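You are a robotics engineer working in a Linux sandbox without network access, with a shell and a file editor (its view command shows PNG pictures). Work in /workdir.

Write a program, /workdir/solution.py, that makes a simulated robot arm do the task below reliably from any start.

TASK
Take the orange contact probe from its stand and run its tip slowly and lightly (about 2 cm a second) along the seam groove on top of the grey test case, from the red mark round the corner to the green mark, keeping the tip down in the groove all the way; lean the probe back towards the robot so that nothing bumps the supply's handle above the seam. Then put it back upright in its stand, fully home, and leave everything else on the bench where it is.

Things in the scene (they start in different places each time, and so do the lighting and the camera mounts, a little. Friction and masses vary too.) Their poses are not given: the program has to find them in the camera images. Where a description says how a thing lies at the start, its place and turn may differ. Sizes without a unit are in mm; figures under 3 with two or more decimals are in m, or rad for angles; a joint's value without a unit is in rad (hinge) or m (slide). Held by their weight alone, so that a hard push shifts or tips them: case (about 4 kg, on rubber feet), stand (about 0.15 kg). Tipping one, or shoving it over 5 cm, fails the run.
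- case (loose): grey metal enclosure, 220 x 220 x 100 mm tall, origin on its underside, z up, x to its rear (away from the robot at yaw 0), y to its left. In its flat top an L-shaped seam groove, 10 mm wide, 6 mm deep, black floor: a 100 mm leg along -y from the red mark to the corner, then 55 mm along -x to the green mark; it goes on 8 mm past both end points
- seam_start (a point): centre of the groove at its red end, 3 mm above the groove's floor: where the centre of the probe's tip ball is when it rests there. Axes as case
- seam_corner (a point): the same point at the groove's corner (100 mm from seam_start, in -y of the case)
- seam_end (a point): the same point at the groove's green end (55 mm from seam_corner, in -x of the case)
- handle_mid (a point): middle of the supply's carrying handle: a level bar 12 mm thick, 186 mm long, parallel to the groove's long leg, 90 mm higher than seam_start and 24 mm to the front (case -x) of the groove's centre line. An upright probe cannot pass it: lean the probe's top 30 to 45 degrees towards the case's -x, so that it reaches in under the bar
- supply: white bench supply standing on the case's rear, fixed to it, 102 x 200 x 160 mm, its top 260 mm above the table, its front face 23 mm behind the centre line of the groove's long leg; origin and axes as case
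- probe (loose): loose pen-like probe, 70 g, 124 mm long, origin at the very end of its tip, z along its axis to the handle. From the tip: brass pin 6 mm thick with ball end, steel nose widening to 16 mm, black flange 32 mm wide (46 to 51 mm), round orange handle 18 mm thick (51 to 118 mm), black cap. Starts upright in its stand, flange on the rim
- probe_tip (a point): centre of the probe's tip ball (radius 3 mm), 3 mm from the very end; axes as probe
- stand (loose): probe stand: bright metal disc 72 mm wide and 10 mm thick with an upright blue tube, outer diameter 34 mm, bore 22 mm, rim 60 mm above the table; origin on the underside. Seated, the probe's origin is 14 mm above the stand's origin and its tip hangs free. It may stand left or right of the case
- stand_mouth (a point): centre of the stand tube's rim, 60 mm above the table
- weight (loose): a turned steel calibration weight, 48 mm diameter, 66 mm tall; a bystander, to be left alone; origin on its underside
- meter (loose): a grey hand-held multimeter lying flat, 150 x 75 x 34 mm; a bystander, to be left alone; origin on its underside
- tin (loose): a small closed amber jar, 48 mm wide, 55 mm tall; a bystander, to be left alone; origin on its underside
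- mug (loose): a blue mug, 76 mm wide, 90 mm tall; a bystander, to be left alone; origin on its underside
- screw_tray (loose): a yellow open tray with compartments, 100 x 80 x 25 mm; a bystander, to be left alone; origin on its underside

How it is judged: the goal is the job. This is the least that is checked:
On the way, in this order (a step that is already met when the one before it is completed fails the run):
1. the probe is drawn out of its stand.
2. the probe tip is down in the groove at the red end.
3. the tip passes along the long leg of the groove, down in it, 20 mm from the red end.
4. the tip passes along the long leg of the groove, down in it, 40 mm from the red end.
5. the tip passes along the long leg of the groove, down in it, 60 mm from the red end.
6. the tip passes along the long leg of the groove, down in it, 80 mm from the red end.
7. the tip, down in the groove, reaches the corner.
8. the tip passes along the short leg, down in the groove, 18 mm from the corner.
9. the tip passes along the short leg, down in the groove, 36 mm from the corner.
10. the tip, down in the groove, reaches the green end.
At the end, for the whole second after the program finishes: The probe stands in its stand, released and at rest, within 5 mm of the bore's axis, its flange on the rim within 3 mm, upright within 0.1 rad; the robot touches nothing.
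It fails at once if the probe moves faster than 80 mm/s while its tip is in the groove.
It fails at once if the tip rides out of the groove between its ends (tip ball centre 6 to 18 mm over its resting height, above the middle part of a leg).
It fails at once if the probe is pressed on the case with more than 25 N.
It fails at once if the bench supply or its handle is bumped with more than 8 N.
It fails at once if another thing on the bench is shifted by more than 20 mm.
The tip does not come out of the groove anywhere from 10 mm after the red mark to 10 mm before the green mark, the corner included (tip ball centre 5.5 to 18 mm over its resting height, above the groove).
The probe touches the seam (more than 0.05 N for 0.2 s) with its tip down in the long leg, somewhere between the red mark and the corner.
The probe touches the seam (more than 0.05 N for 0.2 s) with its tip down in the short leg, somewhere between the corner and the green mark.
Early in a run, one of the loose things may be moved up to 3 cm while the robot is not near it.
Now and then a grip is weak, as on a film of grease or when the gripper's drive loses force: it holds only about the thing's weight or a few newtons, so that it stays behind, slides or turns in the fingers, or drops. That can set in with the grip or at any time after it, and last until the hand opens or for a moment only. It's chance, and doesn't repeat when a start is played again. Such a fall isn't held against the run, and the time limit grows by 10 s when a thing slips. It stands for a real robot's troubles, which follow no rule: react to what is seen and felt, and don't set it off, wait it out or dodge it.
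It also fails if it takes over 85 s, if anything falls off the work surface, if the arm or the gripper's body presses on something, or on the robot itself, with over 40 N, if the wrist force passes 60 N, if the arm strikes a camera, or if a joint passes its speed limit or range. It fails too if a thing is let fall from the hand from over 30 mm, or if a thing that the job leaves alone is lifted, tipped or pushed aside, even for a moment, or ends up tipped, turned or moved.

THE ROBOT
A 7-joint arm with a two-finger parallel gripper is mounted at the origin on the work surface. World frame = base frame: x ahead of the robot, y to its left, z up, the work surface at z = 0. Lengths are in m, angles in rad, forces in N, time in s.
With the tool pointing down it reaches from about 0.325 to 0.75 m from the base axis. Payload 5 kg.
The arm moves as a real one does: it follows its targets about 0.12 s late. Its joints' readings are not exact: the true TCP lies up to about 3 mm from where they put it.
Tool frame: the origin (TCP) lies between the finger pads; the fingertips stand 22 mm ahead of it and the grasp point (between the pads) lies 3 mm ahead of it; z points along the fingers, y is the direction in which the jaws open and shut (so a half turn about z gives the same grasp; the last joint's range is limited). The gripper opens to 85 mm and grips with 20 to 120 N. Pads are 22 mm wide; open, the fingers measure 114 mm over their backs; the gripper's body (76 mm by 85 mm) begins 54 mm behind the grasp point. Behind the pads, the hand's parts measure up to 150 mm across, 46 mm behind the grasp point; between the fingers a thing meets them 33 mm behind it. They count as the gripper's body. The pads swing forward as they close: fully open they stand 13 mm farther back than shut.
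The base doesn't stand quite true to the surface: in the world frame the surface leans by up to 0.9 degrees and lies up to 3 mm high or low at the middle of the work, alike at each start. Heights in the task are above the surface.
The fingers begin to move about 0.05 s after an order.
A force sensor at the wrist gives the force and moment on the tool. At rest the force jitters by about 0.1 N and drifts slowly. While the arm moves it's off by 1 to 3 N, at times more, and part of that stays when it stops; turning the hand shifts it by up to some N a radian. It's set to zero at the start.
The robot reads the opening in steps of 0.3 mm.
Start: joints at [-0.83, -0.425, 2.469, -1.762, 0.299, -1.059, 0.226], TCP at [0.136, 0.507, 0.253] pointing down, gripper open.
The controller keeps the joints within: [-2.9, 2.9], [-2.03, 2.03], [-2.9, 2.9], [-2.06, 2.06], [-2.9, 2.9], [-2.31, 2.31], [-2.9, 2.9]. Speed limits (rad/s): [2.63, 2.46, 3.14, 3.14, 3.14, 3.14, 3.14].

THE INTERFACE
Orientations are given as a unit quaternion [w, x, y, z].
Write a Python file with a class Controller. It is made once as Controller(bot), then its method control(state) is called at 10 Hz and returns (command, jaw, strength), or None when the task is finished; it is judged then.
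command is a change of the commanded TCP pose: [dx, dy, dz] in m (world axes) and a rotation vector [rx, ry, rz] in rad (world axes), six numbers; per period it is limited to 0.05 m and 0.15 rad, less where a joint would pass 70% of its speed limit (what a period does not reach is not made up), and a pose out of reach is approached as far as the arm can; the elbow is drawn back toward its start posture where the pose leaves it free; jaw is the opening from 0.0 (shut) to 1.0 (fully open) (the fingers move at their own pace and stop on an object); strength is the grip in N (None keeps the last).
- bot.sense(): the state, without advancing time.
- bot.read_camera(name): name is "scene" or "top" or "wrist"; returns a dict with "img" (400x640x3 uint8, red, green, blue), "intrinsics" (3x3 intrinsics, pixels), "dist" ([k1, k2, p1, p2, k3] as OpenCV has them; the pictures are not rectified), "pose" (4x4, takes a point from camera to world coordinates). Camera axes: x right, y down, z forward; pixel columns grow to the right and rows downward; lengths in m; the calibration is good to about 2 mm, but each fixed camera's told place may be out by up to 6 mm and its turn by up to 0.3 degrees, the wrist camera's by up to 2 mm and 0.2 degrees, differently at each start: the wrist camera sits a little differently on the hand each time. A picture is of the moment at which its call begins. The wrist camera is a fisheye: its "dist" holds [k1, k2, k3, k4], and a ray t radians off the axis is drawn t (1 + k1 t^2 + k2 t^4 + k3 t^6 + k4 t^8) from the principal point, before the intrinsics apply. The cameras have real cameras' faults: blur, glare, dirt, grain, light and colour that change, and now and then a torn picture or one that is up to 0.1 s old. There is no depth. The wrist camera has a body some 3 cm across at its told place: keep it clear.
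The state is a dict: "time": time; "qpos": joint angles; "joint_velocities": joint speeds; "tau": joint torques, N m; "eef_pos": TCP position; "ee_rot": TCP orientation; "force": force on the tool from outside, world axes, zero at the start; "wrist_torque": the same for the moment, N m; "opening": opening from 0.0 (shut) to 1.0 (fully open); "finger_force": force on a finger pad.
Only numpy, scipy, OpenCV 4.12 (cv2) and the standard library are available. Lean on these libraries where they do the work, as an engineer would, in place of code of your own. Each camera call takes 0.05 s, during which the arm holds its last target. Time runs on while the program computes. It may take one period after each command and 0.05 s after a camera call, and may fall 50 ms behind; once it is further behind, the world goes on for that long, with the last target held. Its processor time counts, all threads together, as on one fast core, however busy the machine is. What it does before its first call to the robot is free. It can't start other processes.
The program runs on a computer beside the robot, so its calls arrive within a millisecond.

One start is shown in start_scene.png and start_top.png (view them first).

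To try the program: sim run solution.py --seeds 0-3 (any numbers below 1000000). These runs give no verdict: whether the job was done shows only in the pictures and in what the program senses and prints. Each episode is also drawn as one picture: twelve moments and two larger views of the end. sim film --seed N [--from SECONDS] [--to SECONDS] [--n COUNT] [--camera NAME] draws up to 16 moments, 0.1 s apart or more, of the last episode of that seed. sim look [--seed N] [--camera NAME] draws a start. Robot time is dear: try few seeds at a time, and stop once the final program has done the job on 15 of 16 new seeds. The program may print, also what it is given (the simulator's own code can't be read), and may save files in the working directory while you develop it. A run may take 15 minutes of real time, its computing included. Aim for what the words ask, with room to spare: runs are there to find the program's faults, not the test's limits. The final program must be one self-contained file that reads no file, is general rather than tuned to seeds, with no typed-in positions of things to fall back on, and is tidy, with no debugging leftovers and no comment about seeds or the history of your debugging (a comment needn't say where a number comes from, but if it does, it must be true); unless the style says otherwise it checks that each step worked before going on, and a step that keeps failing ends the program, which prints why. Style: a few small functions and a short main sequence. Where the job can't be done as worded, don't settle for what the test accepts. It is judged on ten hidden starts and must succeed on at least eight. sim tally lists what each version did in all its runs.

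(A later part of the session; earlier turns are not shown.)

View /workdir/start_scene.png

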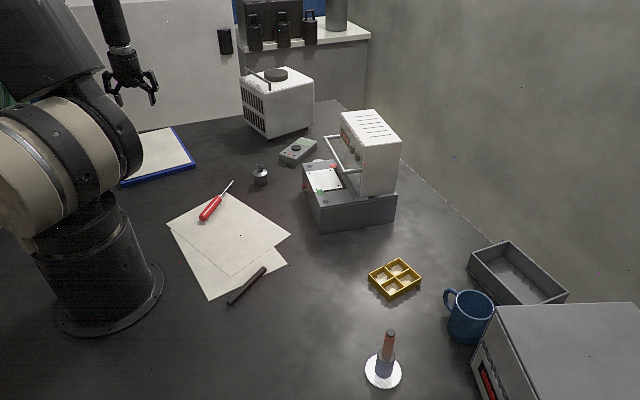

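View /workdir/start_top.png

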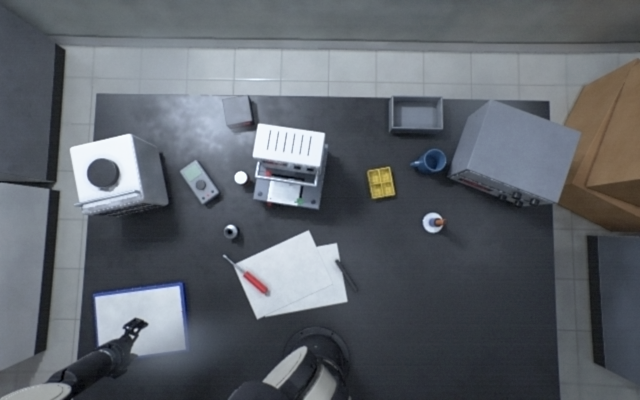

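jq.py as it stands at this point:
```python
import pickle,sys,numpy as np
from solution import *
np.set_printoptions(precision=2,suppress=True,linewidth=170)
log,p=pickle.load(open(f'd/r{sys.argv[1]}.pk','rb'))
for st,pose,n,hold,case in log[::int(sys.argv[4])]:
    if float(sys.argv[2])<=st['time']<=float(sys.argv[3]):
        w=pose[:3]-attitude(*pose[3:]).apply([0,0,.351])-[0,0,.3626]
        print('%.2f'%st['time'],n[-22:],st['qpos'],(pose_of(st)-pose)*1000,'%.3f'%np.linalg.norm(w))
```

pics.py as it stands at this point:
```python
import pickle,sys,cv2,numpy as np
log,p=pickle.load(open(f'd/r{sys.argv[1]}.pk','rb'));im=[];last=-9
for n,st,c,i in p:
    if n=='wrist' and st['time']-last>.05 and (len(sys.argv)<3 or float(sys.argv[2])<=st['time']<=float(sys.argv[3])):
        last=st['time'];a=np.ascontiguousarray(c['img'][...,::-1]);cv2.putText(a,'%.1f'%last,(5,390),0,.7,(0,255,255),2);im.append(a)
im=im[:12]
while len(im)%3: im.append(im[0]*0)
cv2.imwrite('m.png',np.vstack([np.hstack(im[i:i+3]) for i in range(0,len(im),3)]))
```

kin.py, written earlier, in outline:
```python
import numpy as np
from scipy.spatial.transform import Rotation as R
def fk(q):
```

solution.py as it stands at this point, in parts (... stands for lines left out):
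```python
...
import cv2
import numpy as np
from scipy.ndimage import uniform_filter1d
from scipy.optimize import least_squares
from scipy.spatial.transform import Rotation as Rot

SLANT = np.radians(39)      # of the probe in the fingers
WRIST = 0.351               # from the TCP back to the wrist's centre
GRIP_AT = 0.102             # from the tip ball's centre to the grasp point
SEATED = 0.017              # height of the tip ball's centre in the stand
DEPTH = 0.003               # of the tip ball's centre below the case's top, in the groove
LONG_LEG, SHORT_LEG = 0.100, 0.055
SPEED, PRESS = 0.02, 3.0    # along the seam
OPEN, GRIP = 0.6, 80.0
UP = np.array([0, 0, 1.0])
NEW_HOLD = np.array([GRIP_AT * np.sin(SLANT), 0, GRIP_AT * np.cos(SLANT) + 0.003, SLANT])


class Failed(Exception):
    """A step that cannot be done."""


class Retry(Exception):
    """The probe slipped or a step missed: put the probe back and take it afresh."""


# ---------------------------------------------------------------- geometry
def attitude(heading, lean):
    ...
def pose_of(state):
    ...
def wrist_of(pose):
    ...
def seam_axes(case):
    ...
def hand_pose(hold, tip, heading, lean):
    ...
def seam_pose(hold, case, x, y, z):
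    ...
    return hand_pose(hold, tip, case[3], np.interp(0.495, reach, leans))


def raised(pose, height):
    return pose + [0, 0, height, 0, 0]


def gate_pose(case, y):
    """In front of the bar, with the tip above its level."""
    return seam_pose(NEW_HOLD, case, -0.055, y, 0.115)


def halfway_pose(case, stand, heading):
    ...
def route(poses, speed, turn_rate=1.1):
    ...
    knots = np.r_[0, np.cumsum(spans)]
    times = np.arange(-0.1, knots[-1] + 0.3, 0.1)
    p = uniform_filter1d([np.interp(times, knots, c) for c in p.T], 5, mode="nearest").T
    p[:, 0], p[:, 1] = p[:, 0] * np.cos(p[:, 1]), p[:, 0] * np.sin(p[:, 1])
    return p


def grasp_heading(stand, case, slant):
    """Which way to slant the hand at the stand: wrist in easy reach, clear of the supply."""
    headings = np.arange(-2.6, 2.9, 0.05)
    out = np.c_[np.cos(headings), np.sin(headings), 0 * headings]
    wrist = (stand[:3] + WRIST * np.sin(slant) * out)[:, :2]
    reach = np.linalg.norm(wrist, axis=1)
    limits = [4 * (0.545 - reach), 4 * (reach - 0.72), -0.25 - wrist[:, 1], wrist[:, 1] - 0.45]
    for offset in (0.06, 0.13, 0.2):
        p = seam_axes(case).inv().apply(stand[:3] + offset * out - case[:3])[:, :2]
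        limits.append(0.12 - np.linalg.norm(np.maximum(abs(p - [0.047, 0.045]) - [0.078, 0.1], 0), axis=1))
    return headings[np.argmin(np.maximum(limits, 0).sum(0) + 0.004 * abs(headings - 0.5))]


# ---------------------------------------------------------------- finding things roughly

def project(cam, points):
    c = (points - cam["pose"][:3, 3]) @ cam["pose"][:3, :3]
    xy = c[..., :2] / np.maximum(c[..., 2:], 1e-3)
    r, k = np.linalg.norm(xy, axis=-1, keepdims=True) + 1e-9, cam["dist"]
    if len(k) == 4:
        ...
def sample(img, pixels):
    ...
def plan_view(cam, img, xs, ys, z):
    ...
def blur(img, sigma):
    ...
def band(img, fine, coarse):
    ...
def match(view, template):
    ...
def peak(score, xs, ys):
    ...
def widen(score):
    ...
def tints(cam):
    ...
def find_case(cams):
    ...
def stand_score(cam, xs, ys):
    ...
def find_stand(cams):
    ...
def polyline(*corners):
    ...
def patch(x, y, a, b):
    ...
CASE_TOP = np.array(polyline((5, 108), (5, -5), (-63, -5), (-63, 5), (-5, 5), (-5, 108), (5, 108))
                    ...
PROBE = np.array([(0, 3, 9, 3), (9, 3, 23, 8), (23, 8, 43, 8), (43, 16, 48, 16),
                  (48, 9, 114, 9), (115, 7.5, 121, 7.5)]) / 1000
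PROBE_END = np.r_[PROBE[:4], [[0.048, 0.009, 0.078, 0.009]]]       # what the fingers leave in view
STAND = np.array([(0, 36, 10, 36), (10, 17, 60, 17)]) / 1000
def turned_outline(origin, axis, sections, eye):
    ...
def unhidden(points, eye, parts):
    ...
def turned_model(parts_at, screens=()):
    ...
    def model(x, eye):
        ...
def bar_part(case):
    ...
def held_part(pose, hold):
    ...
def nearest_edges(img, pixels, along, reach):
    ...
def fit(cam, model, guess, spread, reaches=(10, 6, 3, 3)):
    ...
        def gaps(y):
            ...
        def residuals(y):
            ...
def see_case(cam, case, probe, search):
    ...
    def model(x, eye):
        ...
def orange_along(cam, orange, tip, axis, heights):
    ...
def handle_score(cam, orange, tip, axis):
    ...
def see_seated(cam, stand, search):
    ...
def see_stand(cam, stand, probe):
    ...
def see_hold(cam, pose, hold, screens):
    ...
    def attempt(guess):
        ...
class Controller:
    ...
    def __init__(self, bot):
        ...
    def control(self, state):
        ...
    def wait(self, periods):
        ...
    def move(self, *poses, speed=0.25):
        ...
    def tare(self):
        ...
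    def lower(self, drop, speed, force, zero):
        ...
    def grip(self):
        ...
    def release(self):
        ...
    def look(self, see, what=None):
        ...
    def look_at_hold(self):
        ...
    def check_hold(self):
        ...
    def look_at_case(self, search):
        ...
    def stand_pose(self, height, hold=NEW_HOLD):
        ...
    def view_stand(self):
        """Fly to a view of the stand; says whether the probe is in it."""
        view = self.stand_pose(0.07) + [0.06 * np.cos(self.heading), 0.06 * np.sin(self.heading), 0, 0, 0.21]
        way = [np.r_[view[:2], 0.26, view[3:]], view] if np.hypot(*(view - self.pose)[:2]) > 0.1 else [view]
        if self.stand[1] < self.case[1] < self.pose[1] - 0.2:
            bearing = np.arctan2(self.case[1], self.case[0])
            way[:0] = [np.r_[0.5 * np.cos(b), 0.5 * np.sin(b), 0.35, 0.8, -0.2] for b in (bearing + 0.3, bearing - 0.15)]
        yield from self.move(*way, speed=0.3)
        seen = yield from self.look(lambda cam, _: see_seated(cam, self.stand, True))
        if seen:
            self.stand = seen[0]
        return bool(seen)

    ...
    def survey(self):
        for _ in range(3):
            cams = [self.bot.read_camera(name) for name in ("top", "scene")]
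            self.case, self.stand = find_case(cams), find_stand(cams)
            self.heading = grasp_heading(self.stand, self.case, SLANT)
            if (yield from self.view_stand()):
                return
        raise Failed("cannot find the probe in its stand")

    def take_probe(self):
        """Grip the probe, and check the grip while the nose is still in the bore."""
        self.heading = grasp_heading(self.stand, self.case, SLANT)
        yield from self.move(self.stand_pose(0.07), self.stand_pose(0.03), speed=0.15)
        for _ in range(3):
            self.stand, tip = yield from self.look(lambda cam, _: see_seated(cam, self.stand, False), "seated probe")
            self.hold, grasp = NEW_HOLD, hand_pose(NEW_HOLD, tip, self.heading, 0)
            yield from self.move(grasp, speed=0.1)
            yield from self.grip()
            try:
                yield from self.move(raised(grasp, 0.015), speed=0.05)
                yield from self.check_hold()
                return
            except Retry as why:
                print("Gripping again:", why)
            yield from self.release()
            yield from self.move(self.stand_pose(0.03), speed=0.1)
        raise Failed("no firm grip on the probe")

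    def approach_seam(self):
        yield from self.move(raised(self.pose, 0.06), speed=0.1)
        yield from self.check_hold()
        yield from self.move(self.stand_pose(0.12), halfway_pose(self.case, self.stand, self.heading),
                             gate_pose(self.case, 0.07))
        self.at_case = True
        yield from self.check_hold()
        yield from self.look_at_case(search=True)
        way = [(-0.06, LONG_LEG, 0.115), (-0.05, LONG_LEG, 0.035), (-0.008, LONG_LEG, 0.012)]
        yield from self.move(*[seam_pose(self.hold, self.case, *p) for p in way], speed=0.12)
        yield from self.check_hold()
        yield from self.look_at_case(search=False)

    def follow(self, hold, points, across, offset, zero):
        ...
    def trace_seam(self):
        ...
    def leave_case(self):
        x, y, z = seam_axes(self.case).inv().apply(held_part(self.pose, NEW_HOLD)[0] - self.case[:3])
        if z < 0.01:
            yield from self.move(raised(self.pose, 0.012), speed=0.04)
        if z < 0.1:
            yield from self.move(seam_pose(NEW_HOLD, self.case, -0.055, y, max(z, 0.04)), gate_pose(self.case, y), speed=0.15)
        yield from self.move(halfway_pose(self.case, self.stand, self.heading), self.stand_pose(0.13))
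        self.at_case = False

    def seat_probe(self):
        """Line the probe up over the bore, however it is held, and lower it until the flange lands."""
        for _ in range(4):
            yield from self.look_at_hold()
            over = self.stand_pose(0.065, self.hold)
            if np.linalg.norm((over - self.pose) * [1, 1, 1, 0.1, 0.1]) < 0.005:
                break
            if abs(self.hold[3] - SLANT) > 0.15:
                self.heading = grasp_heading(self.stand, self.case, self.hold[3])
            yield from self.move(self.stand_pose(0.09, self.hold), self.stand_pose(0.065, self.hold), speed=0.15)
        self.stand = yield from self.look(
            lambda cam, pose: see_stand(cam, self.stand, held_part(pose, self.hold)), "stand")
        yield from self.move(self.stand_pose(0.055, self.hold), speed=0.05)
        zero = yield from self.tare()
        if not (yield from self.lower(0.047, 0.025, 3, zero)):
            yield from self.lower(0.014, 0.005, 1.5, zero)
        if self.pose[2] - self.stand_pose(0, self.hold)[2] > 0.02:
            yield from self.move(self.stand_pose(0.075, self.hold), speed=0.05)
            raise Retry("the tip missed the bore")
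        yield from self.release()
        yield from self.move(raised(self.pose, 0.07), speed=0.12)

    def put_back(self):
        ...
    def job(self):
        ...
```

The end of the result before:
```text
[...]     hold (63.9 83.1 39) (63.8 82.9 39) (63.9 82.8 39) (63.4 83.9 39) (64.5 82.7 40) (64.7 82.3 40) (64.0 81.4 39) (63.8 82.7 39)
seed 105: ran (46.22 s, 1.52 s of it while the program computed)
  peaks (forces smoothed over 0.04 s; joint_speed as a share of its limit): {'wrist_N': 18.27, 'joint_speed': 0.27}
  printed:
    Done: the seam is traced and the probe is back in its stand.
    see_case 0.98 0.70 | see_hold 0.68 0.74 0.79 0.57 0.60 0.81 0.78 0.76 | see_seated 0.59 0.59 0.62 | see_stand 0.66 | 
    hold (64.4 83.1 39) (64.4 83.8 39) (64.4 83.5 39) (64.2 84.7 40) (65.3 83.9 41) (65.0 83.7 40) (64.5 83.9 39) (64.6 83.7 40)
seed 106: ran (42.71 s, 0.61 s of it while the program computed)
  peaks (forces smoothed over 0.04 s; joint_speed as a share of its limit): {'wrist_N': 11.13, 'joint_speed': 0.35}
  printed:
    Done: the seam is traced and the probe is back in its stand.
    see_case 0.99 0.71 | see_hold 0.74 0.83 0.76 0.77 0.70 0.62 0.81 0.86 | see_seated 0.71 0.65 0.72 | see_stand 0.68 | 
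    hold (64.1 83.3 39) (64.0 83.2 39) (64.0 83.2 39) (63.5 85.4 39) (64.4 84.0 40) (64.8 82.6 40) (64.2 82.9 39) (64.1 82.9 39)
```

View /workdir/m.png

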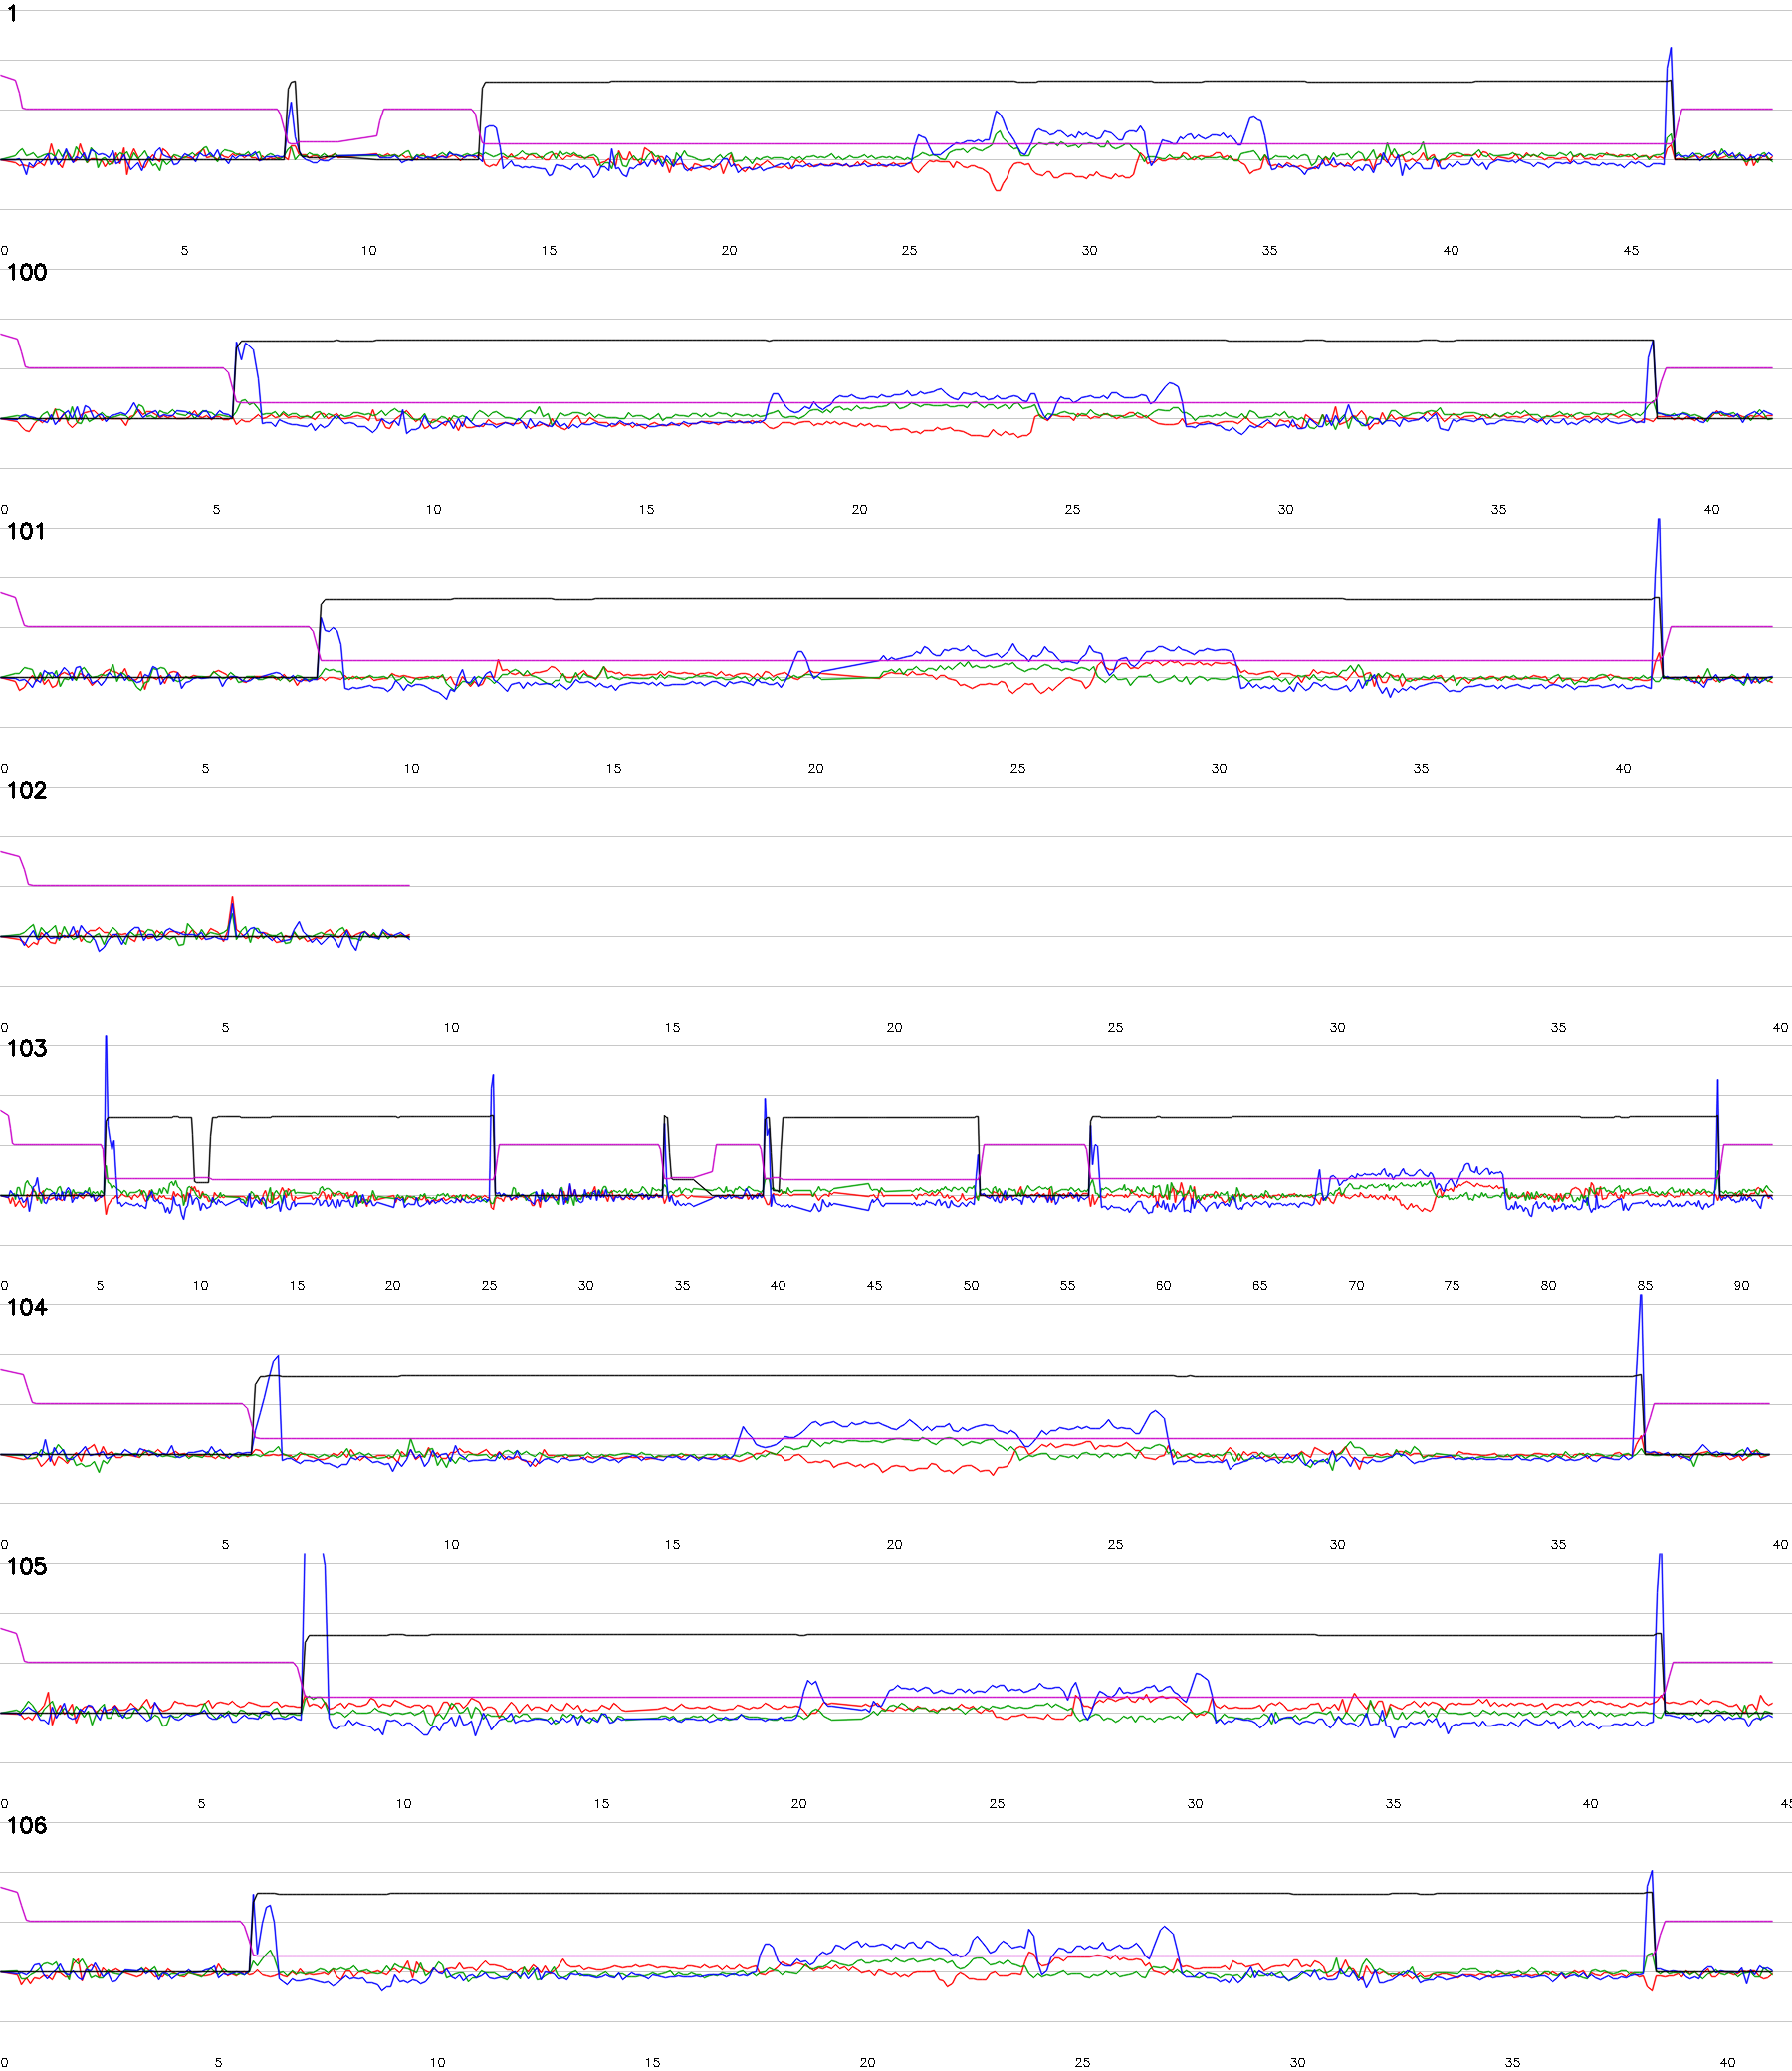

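```bash
cd /workdir; python3 jq.py 102 3 8 3; python3 - <<'E'
import pickle
from solution import *
log,p=pickle.load(open('d/r102.pk','rb'));c=[p[0][2],p[1][2]];print(find_case(c),find_stand(c),log[-2][1])
cv2.imwrite('m2.png',np.hstack([x['img'][...,::-1] for x in c]))
log,p=pickle.load(open('d/r103.pk','rb'));l=''
for st,_,n,h,_ in log:
    n='/'.join(n.split('/')[:3]).replace('/wait','')
    if n!=l: print('%.1f'%st['time'],n,end='; ');l=n
E
python3 pics.py 103 11 52
```

View /workdir/m.png

View /workdir/m2.png

```text
3.04 survey/view_stand/move [-2.03 -0.43  2.37 -1.52  0.21 -1.49 -0.48] [ 2.87 57.8  -0.62  1.53  2.2 ] 0.639
3.34 survey/view_stand/move [-2.16 -0.4   2.37 -1.55  0.17 -1.47 -0.6 ] [11.26 56.04  0.59 -0.37  0.47] 0.632
3.64 survey/view_stand/move [-2.28 -0.38  2.36 -1.58  0.14 -1.45 -0.7 ] [  6.66  32.03   4.72 110.45  14.67] 0.637
3.94 survey/view_stand/move [-2.4  -0.46  2.34 -1.53  0.21 -1.47 -0.64] [ -4.33   9.54   8.35 225.12  26.1 ] 0.659
4.24 survey/view_stand/move [-2.53 -0.6   2.32 -1.39  0.33 -1.55 -0.46] [ -4.69   8.43   6.23 234.29  17.32] 0.681
4.54 survey/view_stand/move [-2.66 -0.71  2.32 -1.27  0.45 -1.64 -0.23] [ -4.47   8.49   6.43 234.26  19.2 ] 0.699
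4.84 survey/view_stand/move [-2.78 -0.8   2.31 -1.15  0.57 -1.71  0.01] [ -4.34   8.57   6.43 234.09  19.85] 0.711
5.14 survey/view_stand/move [-2.88 -0.88  2.23 -1.07  0.74 -1.77  0.22] [ -4.1   11.35   8.35 238.97  16.41] 0.715
5.44 survey/view_stand/move [-2.9  -1.02  2.01 -1.11  0.98 -1.81  0.36] [-11.4   20.96  -4.42 237.85  27.36] 0.709
5.74 survey/view_stand/move [-2.9  -0.97  1.98 -1.22  1.06 -1.74  0.59] [-15.51  36.54   5.08 239.66  46.35] 0.693
6.04 survey/view_stand/move [-2.9  -0.94  1.96 -1.34  1.12 -1.66  0.8 ] [-18.35  45.07   2.87 239.17  54.4 ] 0.667
6.34 survey/view_stand/move [-2.9  -0.91  1.94 -1.45  1.2  -1.56  1.01] [-18.5   46.19   4.17 237.23  53.64] 0.632
6.64 survey/view_stand/move [-2.88 -0.87  1.93 -1.58  1.24 -1.41  1.21] [-19.35  39.76  20.71 163.04  50.5 ] 0.594
6.94 survey/view_stand/move [-2.87 -0.86  1.98 -1.7   1.31 -1.26  1.29] [-16.    36.05  30.43  29.25  29.09] 0.575
7.24 y/view_stand/move/wait [-2.89 -0.92  2.02 -1.74  1.38 -1.21  1.24] [-18.11  34.27  -2.39  -2.79  40.85] 0.573
7.54 survey/view_stand/move [-2.89 -0.92  2.02 -1.74  1.39 -1.21  1.24] [-2.69  5.45 -0.27 -0.35  5.23] 0.546
7.84 survey/view_stand/move [-2.9  -1.01  1.93 -1.71  1.48 -1.32  1.2 ] [-5.69 19.85  3.6  -5.46 10.92] 0.565
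[ 0.52490716 -0.11278851  0.1        -0.1         0.          0.        ] [ 0.564 -0.296  0.   ] [ 0.5109689  -0.32790333  0.19133144 -2.6        -0.47067841]
0.0 survey/view_stand/move; 2.6 take_probe/move; 5.2 take_probe/grip; 5.9 take_probe/move; 7.0 approach_seam/move; 11.7 put_back/leave_case/move; 15.4 put_back/seat_probe/move; 22.4 put_back/seat_probe/tare; 22.7 put_back/seat_probe/lower; 25.6 put_back/seat_probe/release; 26.2 put_back/seat_probe/move; 27.5 put_back/view_stand/move; 28.4 take_probe/move; 34.2 take_probe/grip; 34.9 take_probe/move; 36.0 take_probe/release; 37.5 take_probe/move; 39.4 take_probe/grip; 40.1 take_probe/move; 41.2 approach_seam/move; 43.3 put_back/seat_probe/move; 48.2 put_back/seat_probe/tare; 48.5 put_back/seat_probe/lower; 50.8 put_back/seat_probe/release; 51.4 put_back/seat_probe/move; 52.7 put_back/view_stand/move; 53.7 take_probe/move; 56.3 take_probe/grip; 57.0 take_probe/move; 58.1 approach_seam/move; 64.8 trace_seam/move; 65.9 trace_seam/tare; 66.2 trace_seam/lower; 68.5 trace_seam/follow; 77.7 trace_seam; 77.9 put_back/leave_case/move; 83.6 put_back/seat_probe/move; 86.1 put_back/seat_probe/tare; 86.4 put_back/seat_probe/lower; 89.2 put_back/seat_probe/release; 89.8 put_back/seat_probe/move; 91.1 put_back/view_stand/move; 92.0 ;
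```

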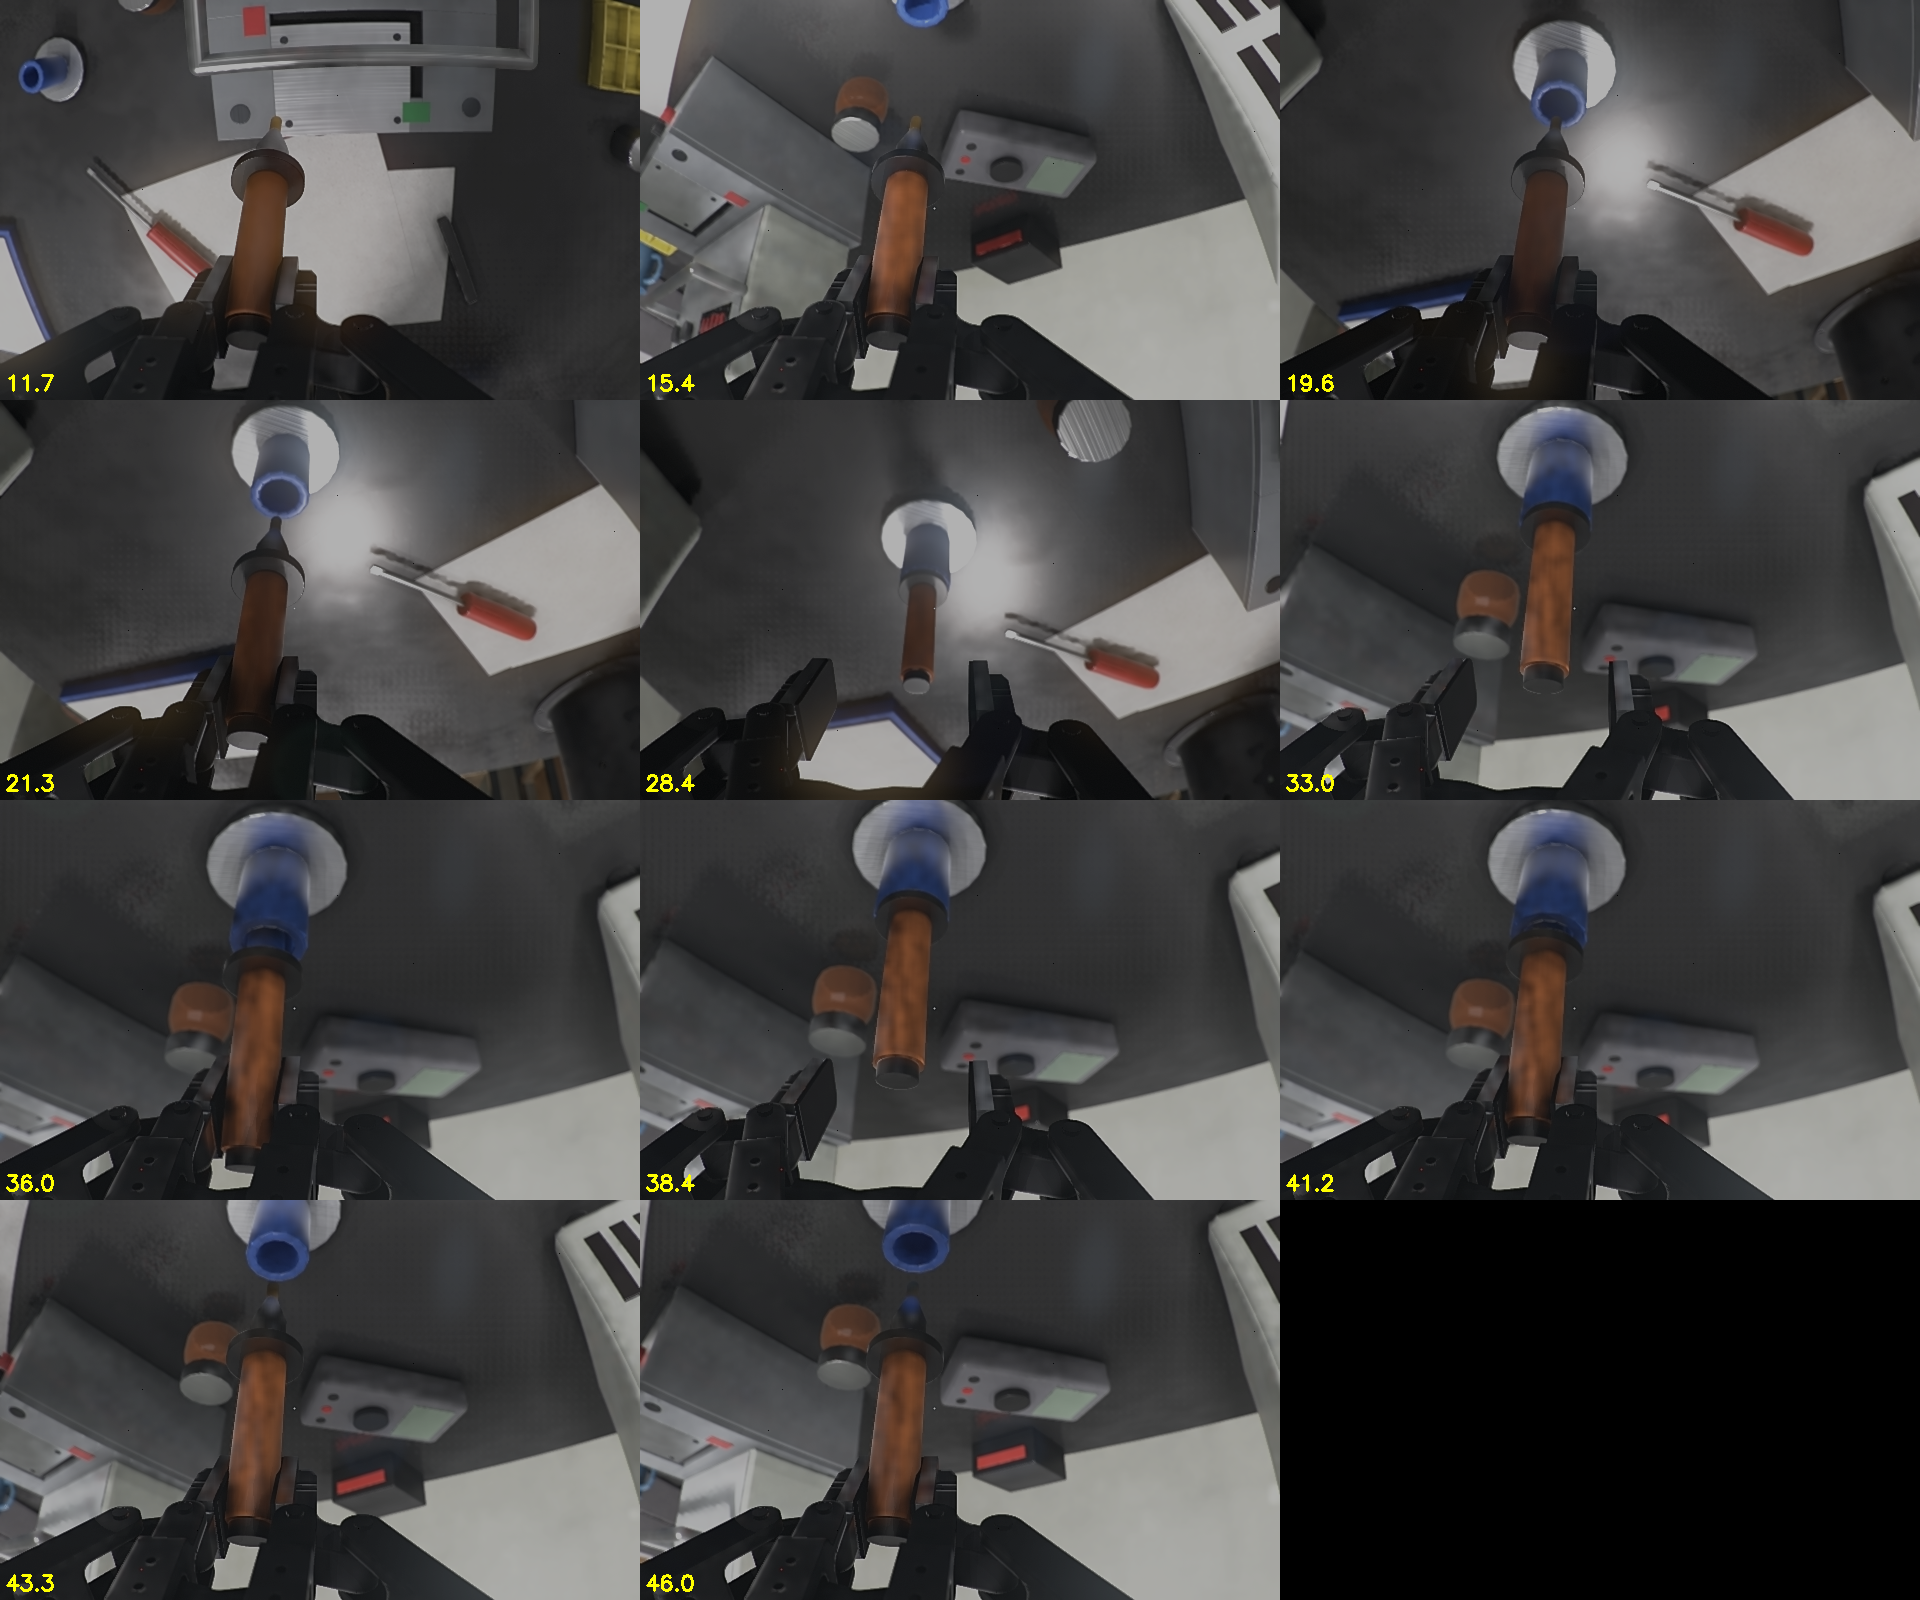

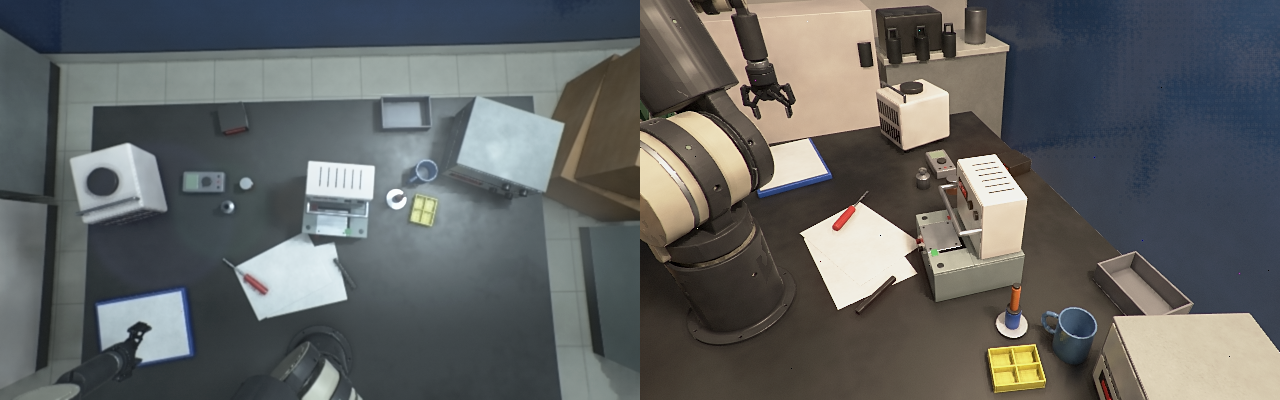

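```bash
cd /workdir; sim film --seed 104 --from 0 --to 7.5 --n 12 --camera scene; sim film --seed 101 --from 0 --to 8 --n 12 --camera scene
```

```text
picture: /workdir/pics/part_0_104.png
picture: /workdir/pics/part_1_101.png
```

View /workdir/pics/part_0_104.png

View /workdir/pics/part_1_101.png

```bash
cd /workdir; python3 - <<'E'
import pickle,glob
from solution import *
np.set_printoptions(precision=3,suppress=True)
for f in sorted(glob.glob('d/r*.pk')):
    log,p=pickle.load(open(f,'rb'));a=log[0][4];b=log[-2][4];print(f,a[:4],b[:4]-a[:4],p[2][3]['stand'] if len(p)>2 else 0,p[-1][3]['stand'])
E
```

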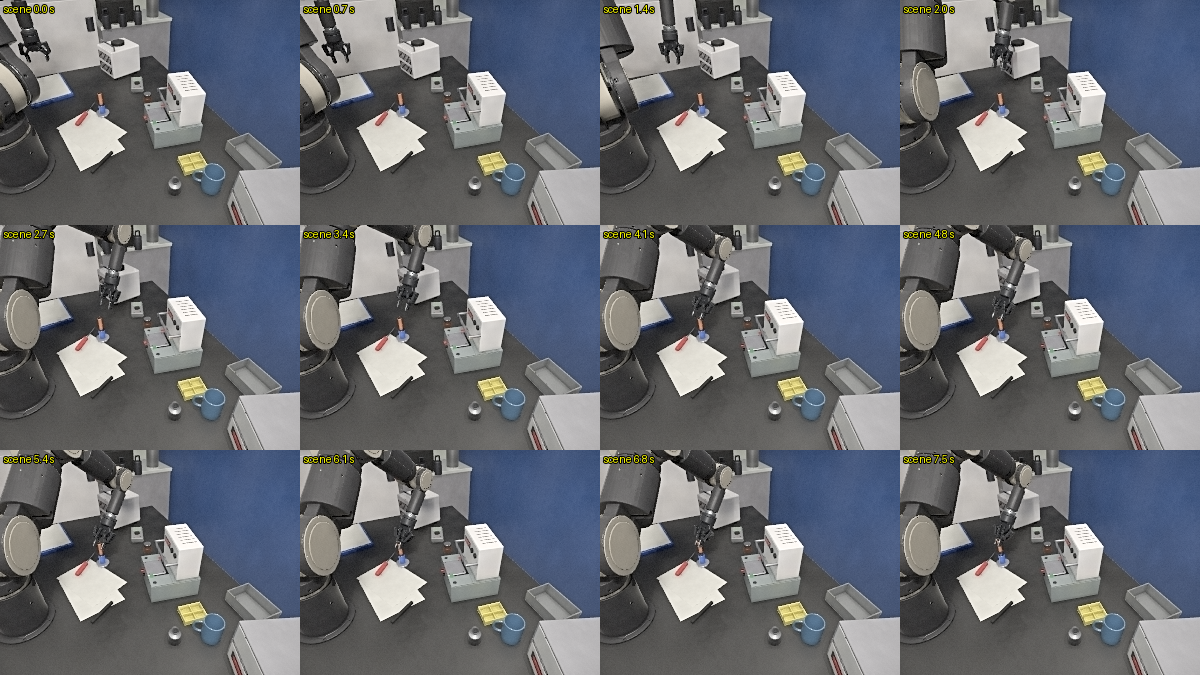

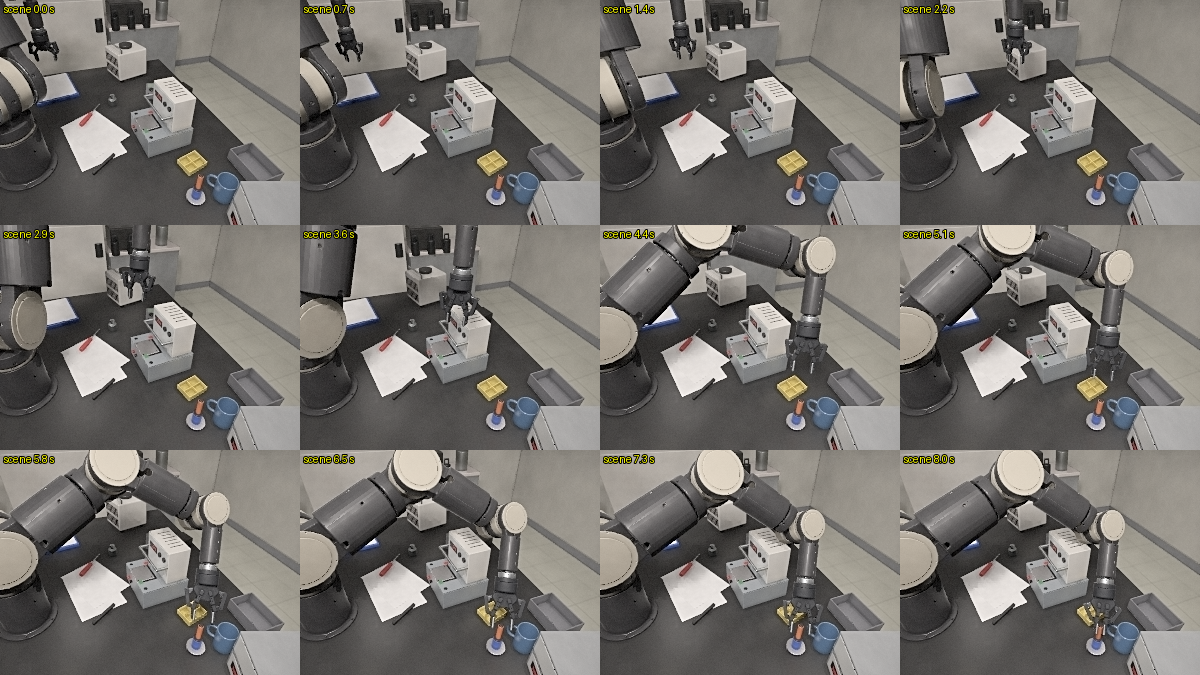

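```text
d/r1.pk [0.702 0.074 0.1   0.2  ] [ 0.026 -0.016  0.002  0.039] [ 0.48  -0.456  0.   ] [ 0.479 -0.465 -0.001]
d/r100.pk [ 0.619 -0.043  0.1   -0.25 ] [0.01  0.03  0.002 0.033] [0.548 0.26  0.   ] [0.549 0.261 0.002]
d/r101.pk [ 0.576 -0.062  0.1    0.05 ] [-0.024  0.001  0.003  0.012] [ 0.588 -0.368  0.   ] [ 0.583 -0.373 -0.003]
d/r102.pk [ 0.525 -0.113  0.1   -0.1  ] [0. 0. 0. 0.] 0 None
d/r103.pk [0.561 0.054 0.1   0.15 ] [-0.007 -0.026  0.003  0.042] [0.472 0.38  0.   ] [0.479 0.375 0.002]
d/r104.pk [ 0.63  -0.071  0.1   -0.2  ] [-0.016 -0.016  0.002  0.027] [0.384 0.228 0.   ] [0.381 0.234 0.001]
d/r105.pk [0.682 0.101 0.1   0.   ] [0.01  0.01  0.002 0.019] [ 0.444 -0.32   0.   ] [ 0.442 -0.328 -0.001]
d/r106.pk [ 0.665 -0.06   0.1   -0.05 ] [ 0.028 -0.003  0.002  0.044] [0.632 0.244 0.   ] [0.632 0.241 0.002]
d/r11.pk [ 0.574 -0.16   0.1   -0.25 ] [-0.001  0.026  0.001  0.029] [0.44  0.448 0.   ] [0.445 0.455 0.001]
d/r16.pk [ 0.543 -0.005  0.1   -0.1  ] [-0.006 -0.017  0.004  0.037] [ 0.552 -0.28   0.   ] [ 0.551 -0.277 -0.002]
d/r18.pk [ 0.525 -0.095  0.1   -0.2  ] [-0.001  0.029  0.004  0.003] [0.46  0.384 0.   ] [0.458 0.386 0.002]
d/r4.pk [ 0.627 -0.119  0.1   -0.2  ] [ 0.022 -0.01  -0.     0.007] [ 0.512 -0.384  0.   ] [ 0.517 -0.391 -0.004]
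d/r6.pk [ 0.587  0.     0.1   -0.05 ] [0.024 0.002 0.004 0.002] [0.624 0.292 0.   ] [0.634 0.297 0.002]
d/r9.pk [0.579 0.054 0.1   0.15 ] [ 0.015 -0.011  0.003  0.003] [0.488 0.392 0.   ] [0.484 0.38  0.002]
```

```bash
cd /workdir; python3 - <<'E'
exec(open('ed.py').read())
between("def grasp_heading","# ---------------------------------------------------------------- finding",'''def clearance(pose, case):
    """From the hand, camera and forearm, taken as balls, to the supply and its handle."""
    p = seam_axes(case).inv().apply(pose[:3] + attitude(*pose[3:]).apply(HAND[:, :3]) - case[:3])
    gaps = np.maximum(abs(p[:, None] - SUPPLY[:, :3]) - SUPPLY[:, 3:], 0)
    return np.min(np.linalg.norm(gaps, axis=2) - HAND[:, 3:])


def grasp_heading(stand, case, hold):
    """Which way to slant the hand at the stand: wrist within reach, hand clear of the supply."""
    def cost(heading):
        pose = hand_pose(hold, stand + SEATED * UP, heading, 0)
        x, y, _ = wrist_of(pose)
        reach = np.hypot(x, y)
        excess = [0.53 - reach, reach - 0.775, -0.25 - y, y - 0.45, 0.06 - clearance(pose, case), reach - 0.72]
        return np.maximum(excess, 0) @ [4, 4, 2, 1, 1, 0.2] + 0.004 * abs(heading - 0.5)
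    return min(np.arange(-1.5, 2.9, 0.05), key=cost)


''')
rep('''

class Failed''','''# Balls (x, y, z, radius) round the hand in the tool frame; boxes (centre, half size) in the seam frame.
HAND = np.array([(0, 45, -35, 25), (0, -45, -35, 25), (73, 23, -121, 20), (0, 0, -351, 80)]
                + [(0, 0, z, 45) for z in range(-280, -70, 30)]) / 1000
SUPPLY = np.array([(74, 45, 80, 51, 100, 80), (-3, 45, 87, 27, 100, 6)]) / 1000


class Failed''')
rep('''def gate_pose(''','''def within_reach(pose):
    """A pose in free air, with the hand stood up as far as needed not to overstretch the arm."""
    poses = [pose * [1, 1, 1, 1, share] for share in np.linspace(1, 0, 21)]
    return next((p for p in poses if np.linalg.norm(wrist_of(p) - SHOULDER * UP) < 0.78), poses[-1])


def gate_pose(''')
rep("GRIP_AT = 0.102 ","SHOULDER = 0.363            # height of the arm's second joint\nGRIP_AT = 0.102 ")
s=s.replace("grasp_heading(self.stand, self.case, SLANT)","grasp_heading(self.stand, self.case, NEW_HOLD)").replace("grasp_heading(self.stand, self.case, self.hold[3])","grasp_heading(self.stand, self.case, self.hold)")
rep("yield from self.move(*way, speed=0.3)","yield from self.move(*map(within_reach, way), speed=0.3)")
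s=s.replace("self.stand_pose(0.12)","within_reach(self.stand_pose(0.12))").replace("self.stand_pose(0.13)","within_reach(self.stand_pose(0.12))")
save()
E
cat > ks.py <<'E'
from kin import *
import pickle,os,sys
import solution as S
from multiprocessing import Pool
np.set_printoptions(precision=2)
def lay(s):
    if s==0: return np.array([.525,-.113,.1,-.1,0,0]),np.array([.564,-.296,0])
    r=np.random.default_rng(s)
    while 1:
        c=np.r_[r.uniform(.54,.73),r.uniform(-.12,.14),0];yaw=r.uniform(-.26,.26);st=np.r_[r.uniform(.38,.64),r.uniform(.18,.47)*r.choice([-1,1]),0]
        if st[1]<0 and (st[0]>.6 or st[0]-st[1]>1.0): continue
        if np.linalg.norm(st-c)>.22 and .44<np.linalg.norm(st)<.70: return np.r_[c+R.from_euler('z',yaw).apply([-.02,-.045,.1]),yaw,0,0],st
def run(s):
    cs,st=lay(s);c=S.Controller(None);c.case=cs;c.stand=st;c.heading=S.grasp_heading(st,cs,S.NEW_HOLD);c.pose=cur=np.array([.136,.507,.253,1.308,0])
    way=[]
    def mv(*p,speed=0): way.extend(p);yield
    c.move=mv;next(c.view_stand())
    sp=lambda *a:S.seam_pose(c.hold,c.case,*a);hi=S.within_reach(c.stand_pose(.12))
    legs=[way,[c.stand_pose(.07),c.stand_pose(0)],[c.stand_pose(.075)],[hi,S.halfway_pose(cs,st,c.heading),S.gate_pose(cs,.07)]]
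    legs+=[[sp(-.06,.1,.115),sp(-.05,.1,.035),sp(0,.1,-.003),sp(0,0,-.003),sp(-.055,0,-.003)],[sp(-.055,0,.04),S.gate_pose(cs,0),S.halfway_pose(cs,st,c.heading),hi],[c.stand_pose(.09),c.stand_pose(0)]]
    q=Q0.copy();Q=[q];E=[];cl=[];ct=[]
    for l in legs:
        E.append(0);cl.append(9);ct.append(9)
        for p in list(S.route([cur]+l,.25))+[l[-1]]*8:
            Rm=S.attitude(*p[3:]).as_matrix();q=step(q,p[:3],Rm,.03);Q.append(q);E[-1]=max(E[-1],np.linalg.norm(fk(q)[0]-p[:3]))
            cl[-1]=min(cl[-1],S.clearance(p,cs))
            P=S.seam_axes(cs).inv().apply(p[:3]+np.array([c.hold[:3]*(len(E)>3),[0,0,.02]])@Rm.T-cs[:3]);ct[-1]=min(ct[-1],np.linalg.norm(np.maximum(abs(P[:,None]-S.SUPPLY[:,:3])-S.SUPPLY[:,3:],0),axis=2).min())
        cur=l[-1]
    Q=np.array(Q);m=(LIM-abs(Q).max(0))[[0,2,3,5]]
    if max(E)>.001 or min(cl[:3]+cl[6:])<.035 or min(cl[3],ct[3],ct[0])<.025 or (-Q[:,3]).min()<.55: return ' '.join(map(str,(s,st[:2],cs[:2],round(c.heading,2),m,round((-Q[:,3]).min(),2),(np.array(E)*1000).astype(int),(np.array(cl)*1000).astype(int),(np.array(ct)*1000).astype(int)[[0,3,5]])))
if __name__=='__main__':
    for r in Pool(4).map(run,range(200)):
        if r: print(r)
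E
time OMP_NUM_THREADS=1 python3 ks.py
```

```text
0 [ 0.56 -0.3 ] [ 0.53 -0.11] 0.55 [0.01 0.28 0.12 0.44] 0.64 [0 0 0 0 0 0 0] [15 13 14 39 10 32 13] [58 30 23]
8 [ 0.5  -0.25] [ 0.59 -0.06] 0.1 [0.   0.35 0.16 0.25] 0.65 [0 0 0 0 0 2 1] [53 58 65 78 10 53 64] [106  31  24]
22 [ 0.55 -0.31] [ 0.58 -0.11] 0.5 [0.   0.32 0.13 0.45] 0.65 [0 0 0 0 0 0 0] [41 23 25 61 11 53 23] [82 29 23]
83 [ 0.46 -0.28] [ 0.58 -0.15] 0.15 [0.01 0.31 0.18 0.45] 0.95 [0 0 0 0 0 0 0] [16 15 17 53 11 53 15] [68 33 27]
113 [ 0.54 -0.31] [ 0.53 -0.12] 0.45 [0.   0.34 0.13 0.4 ] 0.63 [1 1 0 0 0 1 1] [23 18 19 45 11 33 18] [62 30 23]
115 [ 0.59 -0.18] [ 0.65 -0.01] 1.85 [0.43 0.28 0.   0.7 ] 1.18 [0 0 0 0 0 0 0] [17 20 26 53 11 53 26] [75 32 24]
168 [ 0.59 -0.35] [ 0.58 -0.16] 0.8 [0.   0.32 0.18 0.59] 0.66 [0 0 0 0 0 0 0] [34 21 23 56 11 53 21] [79 33 25]

real	0m12.204s
user	0m39.918s
sys	0m0.096s
```

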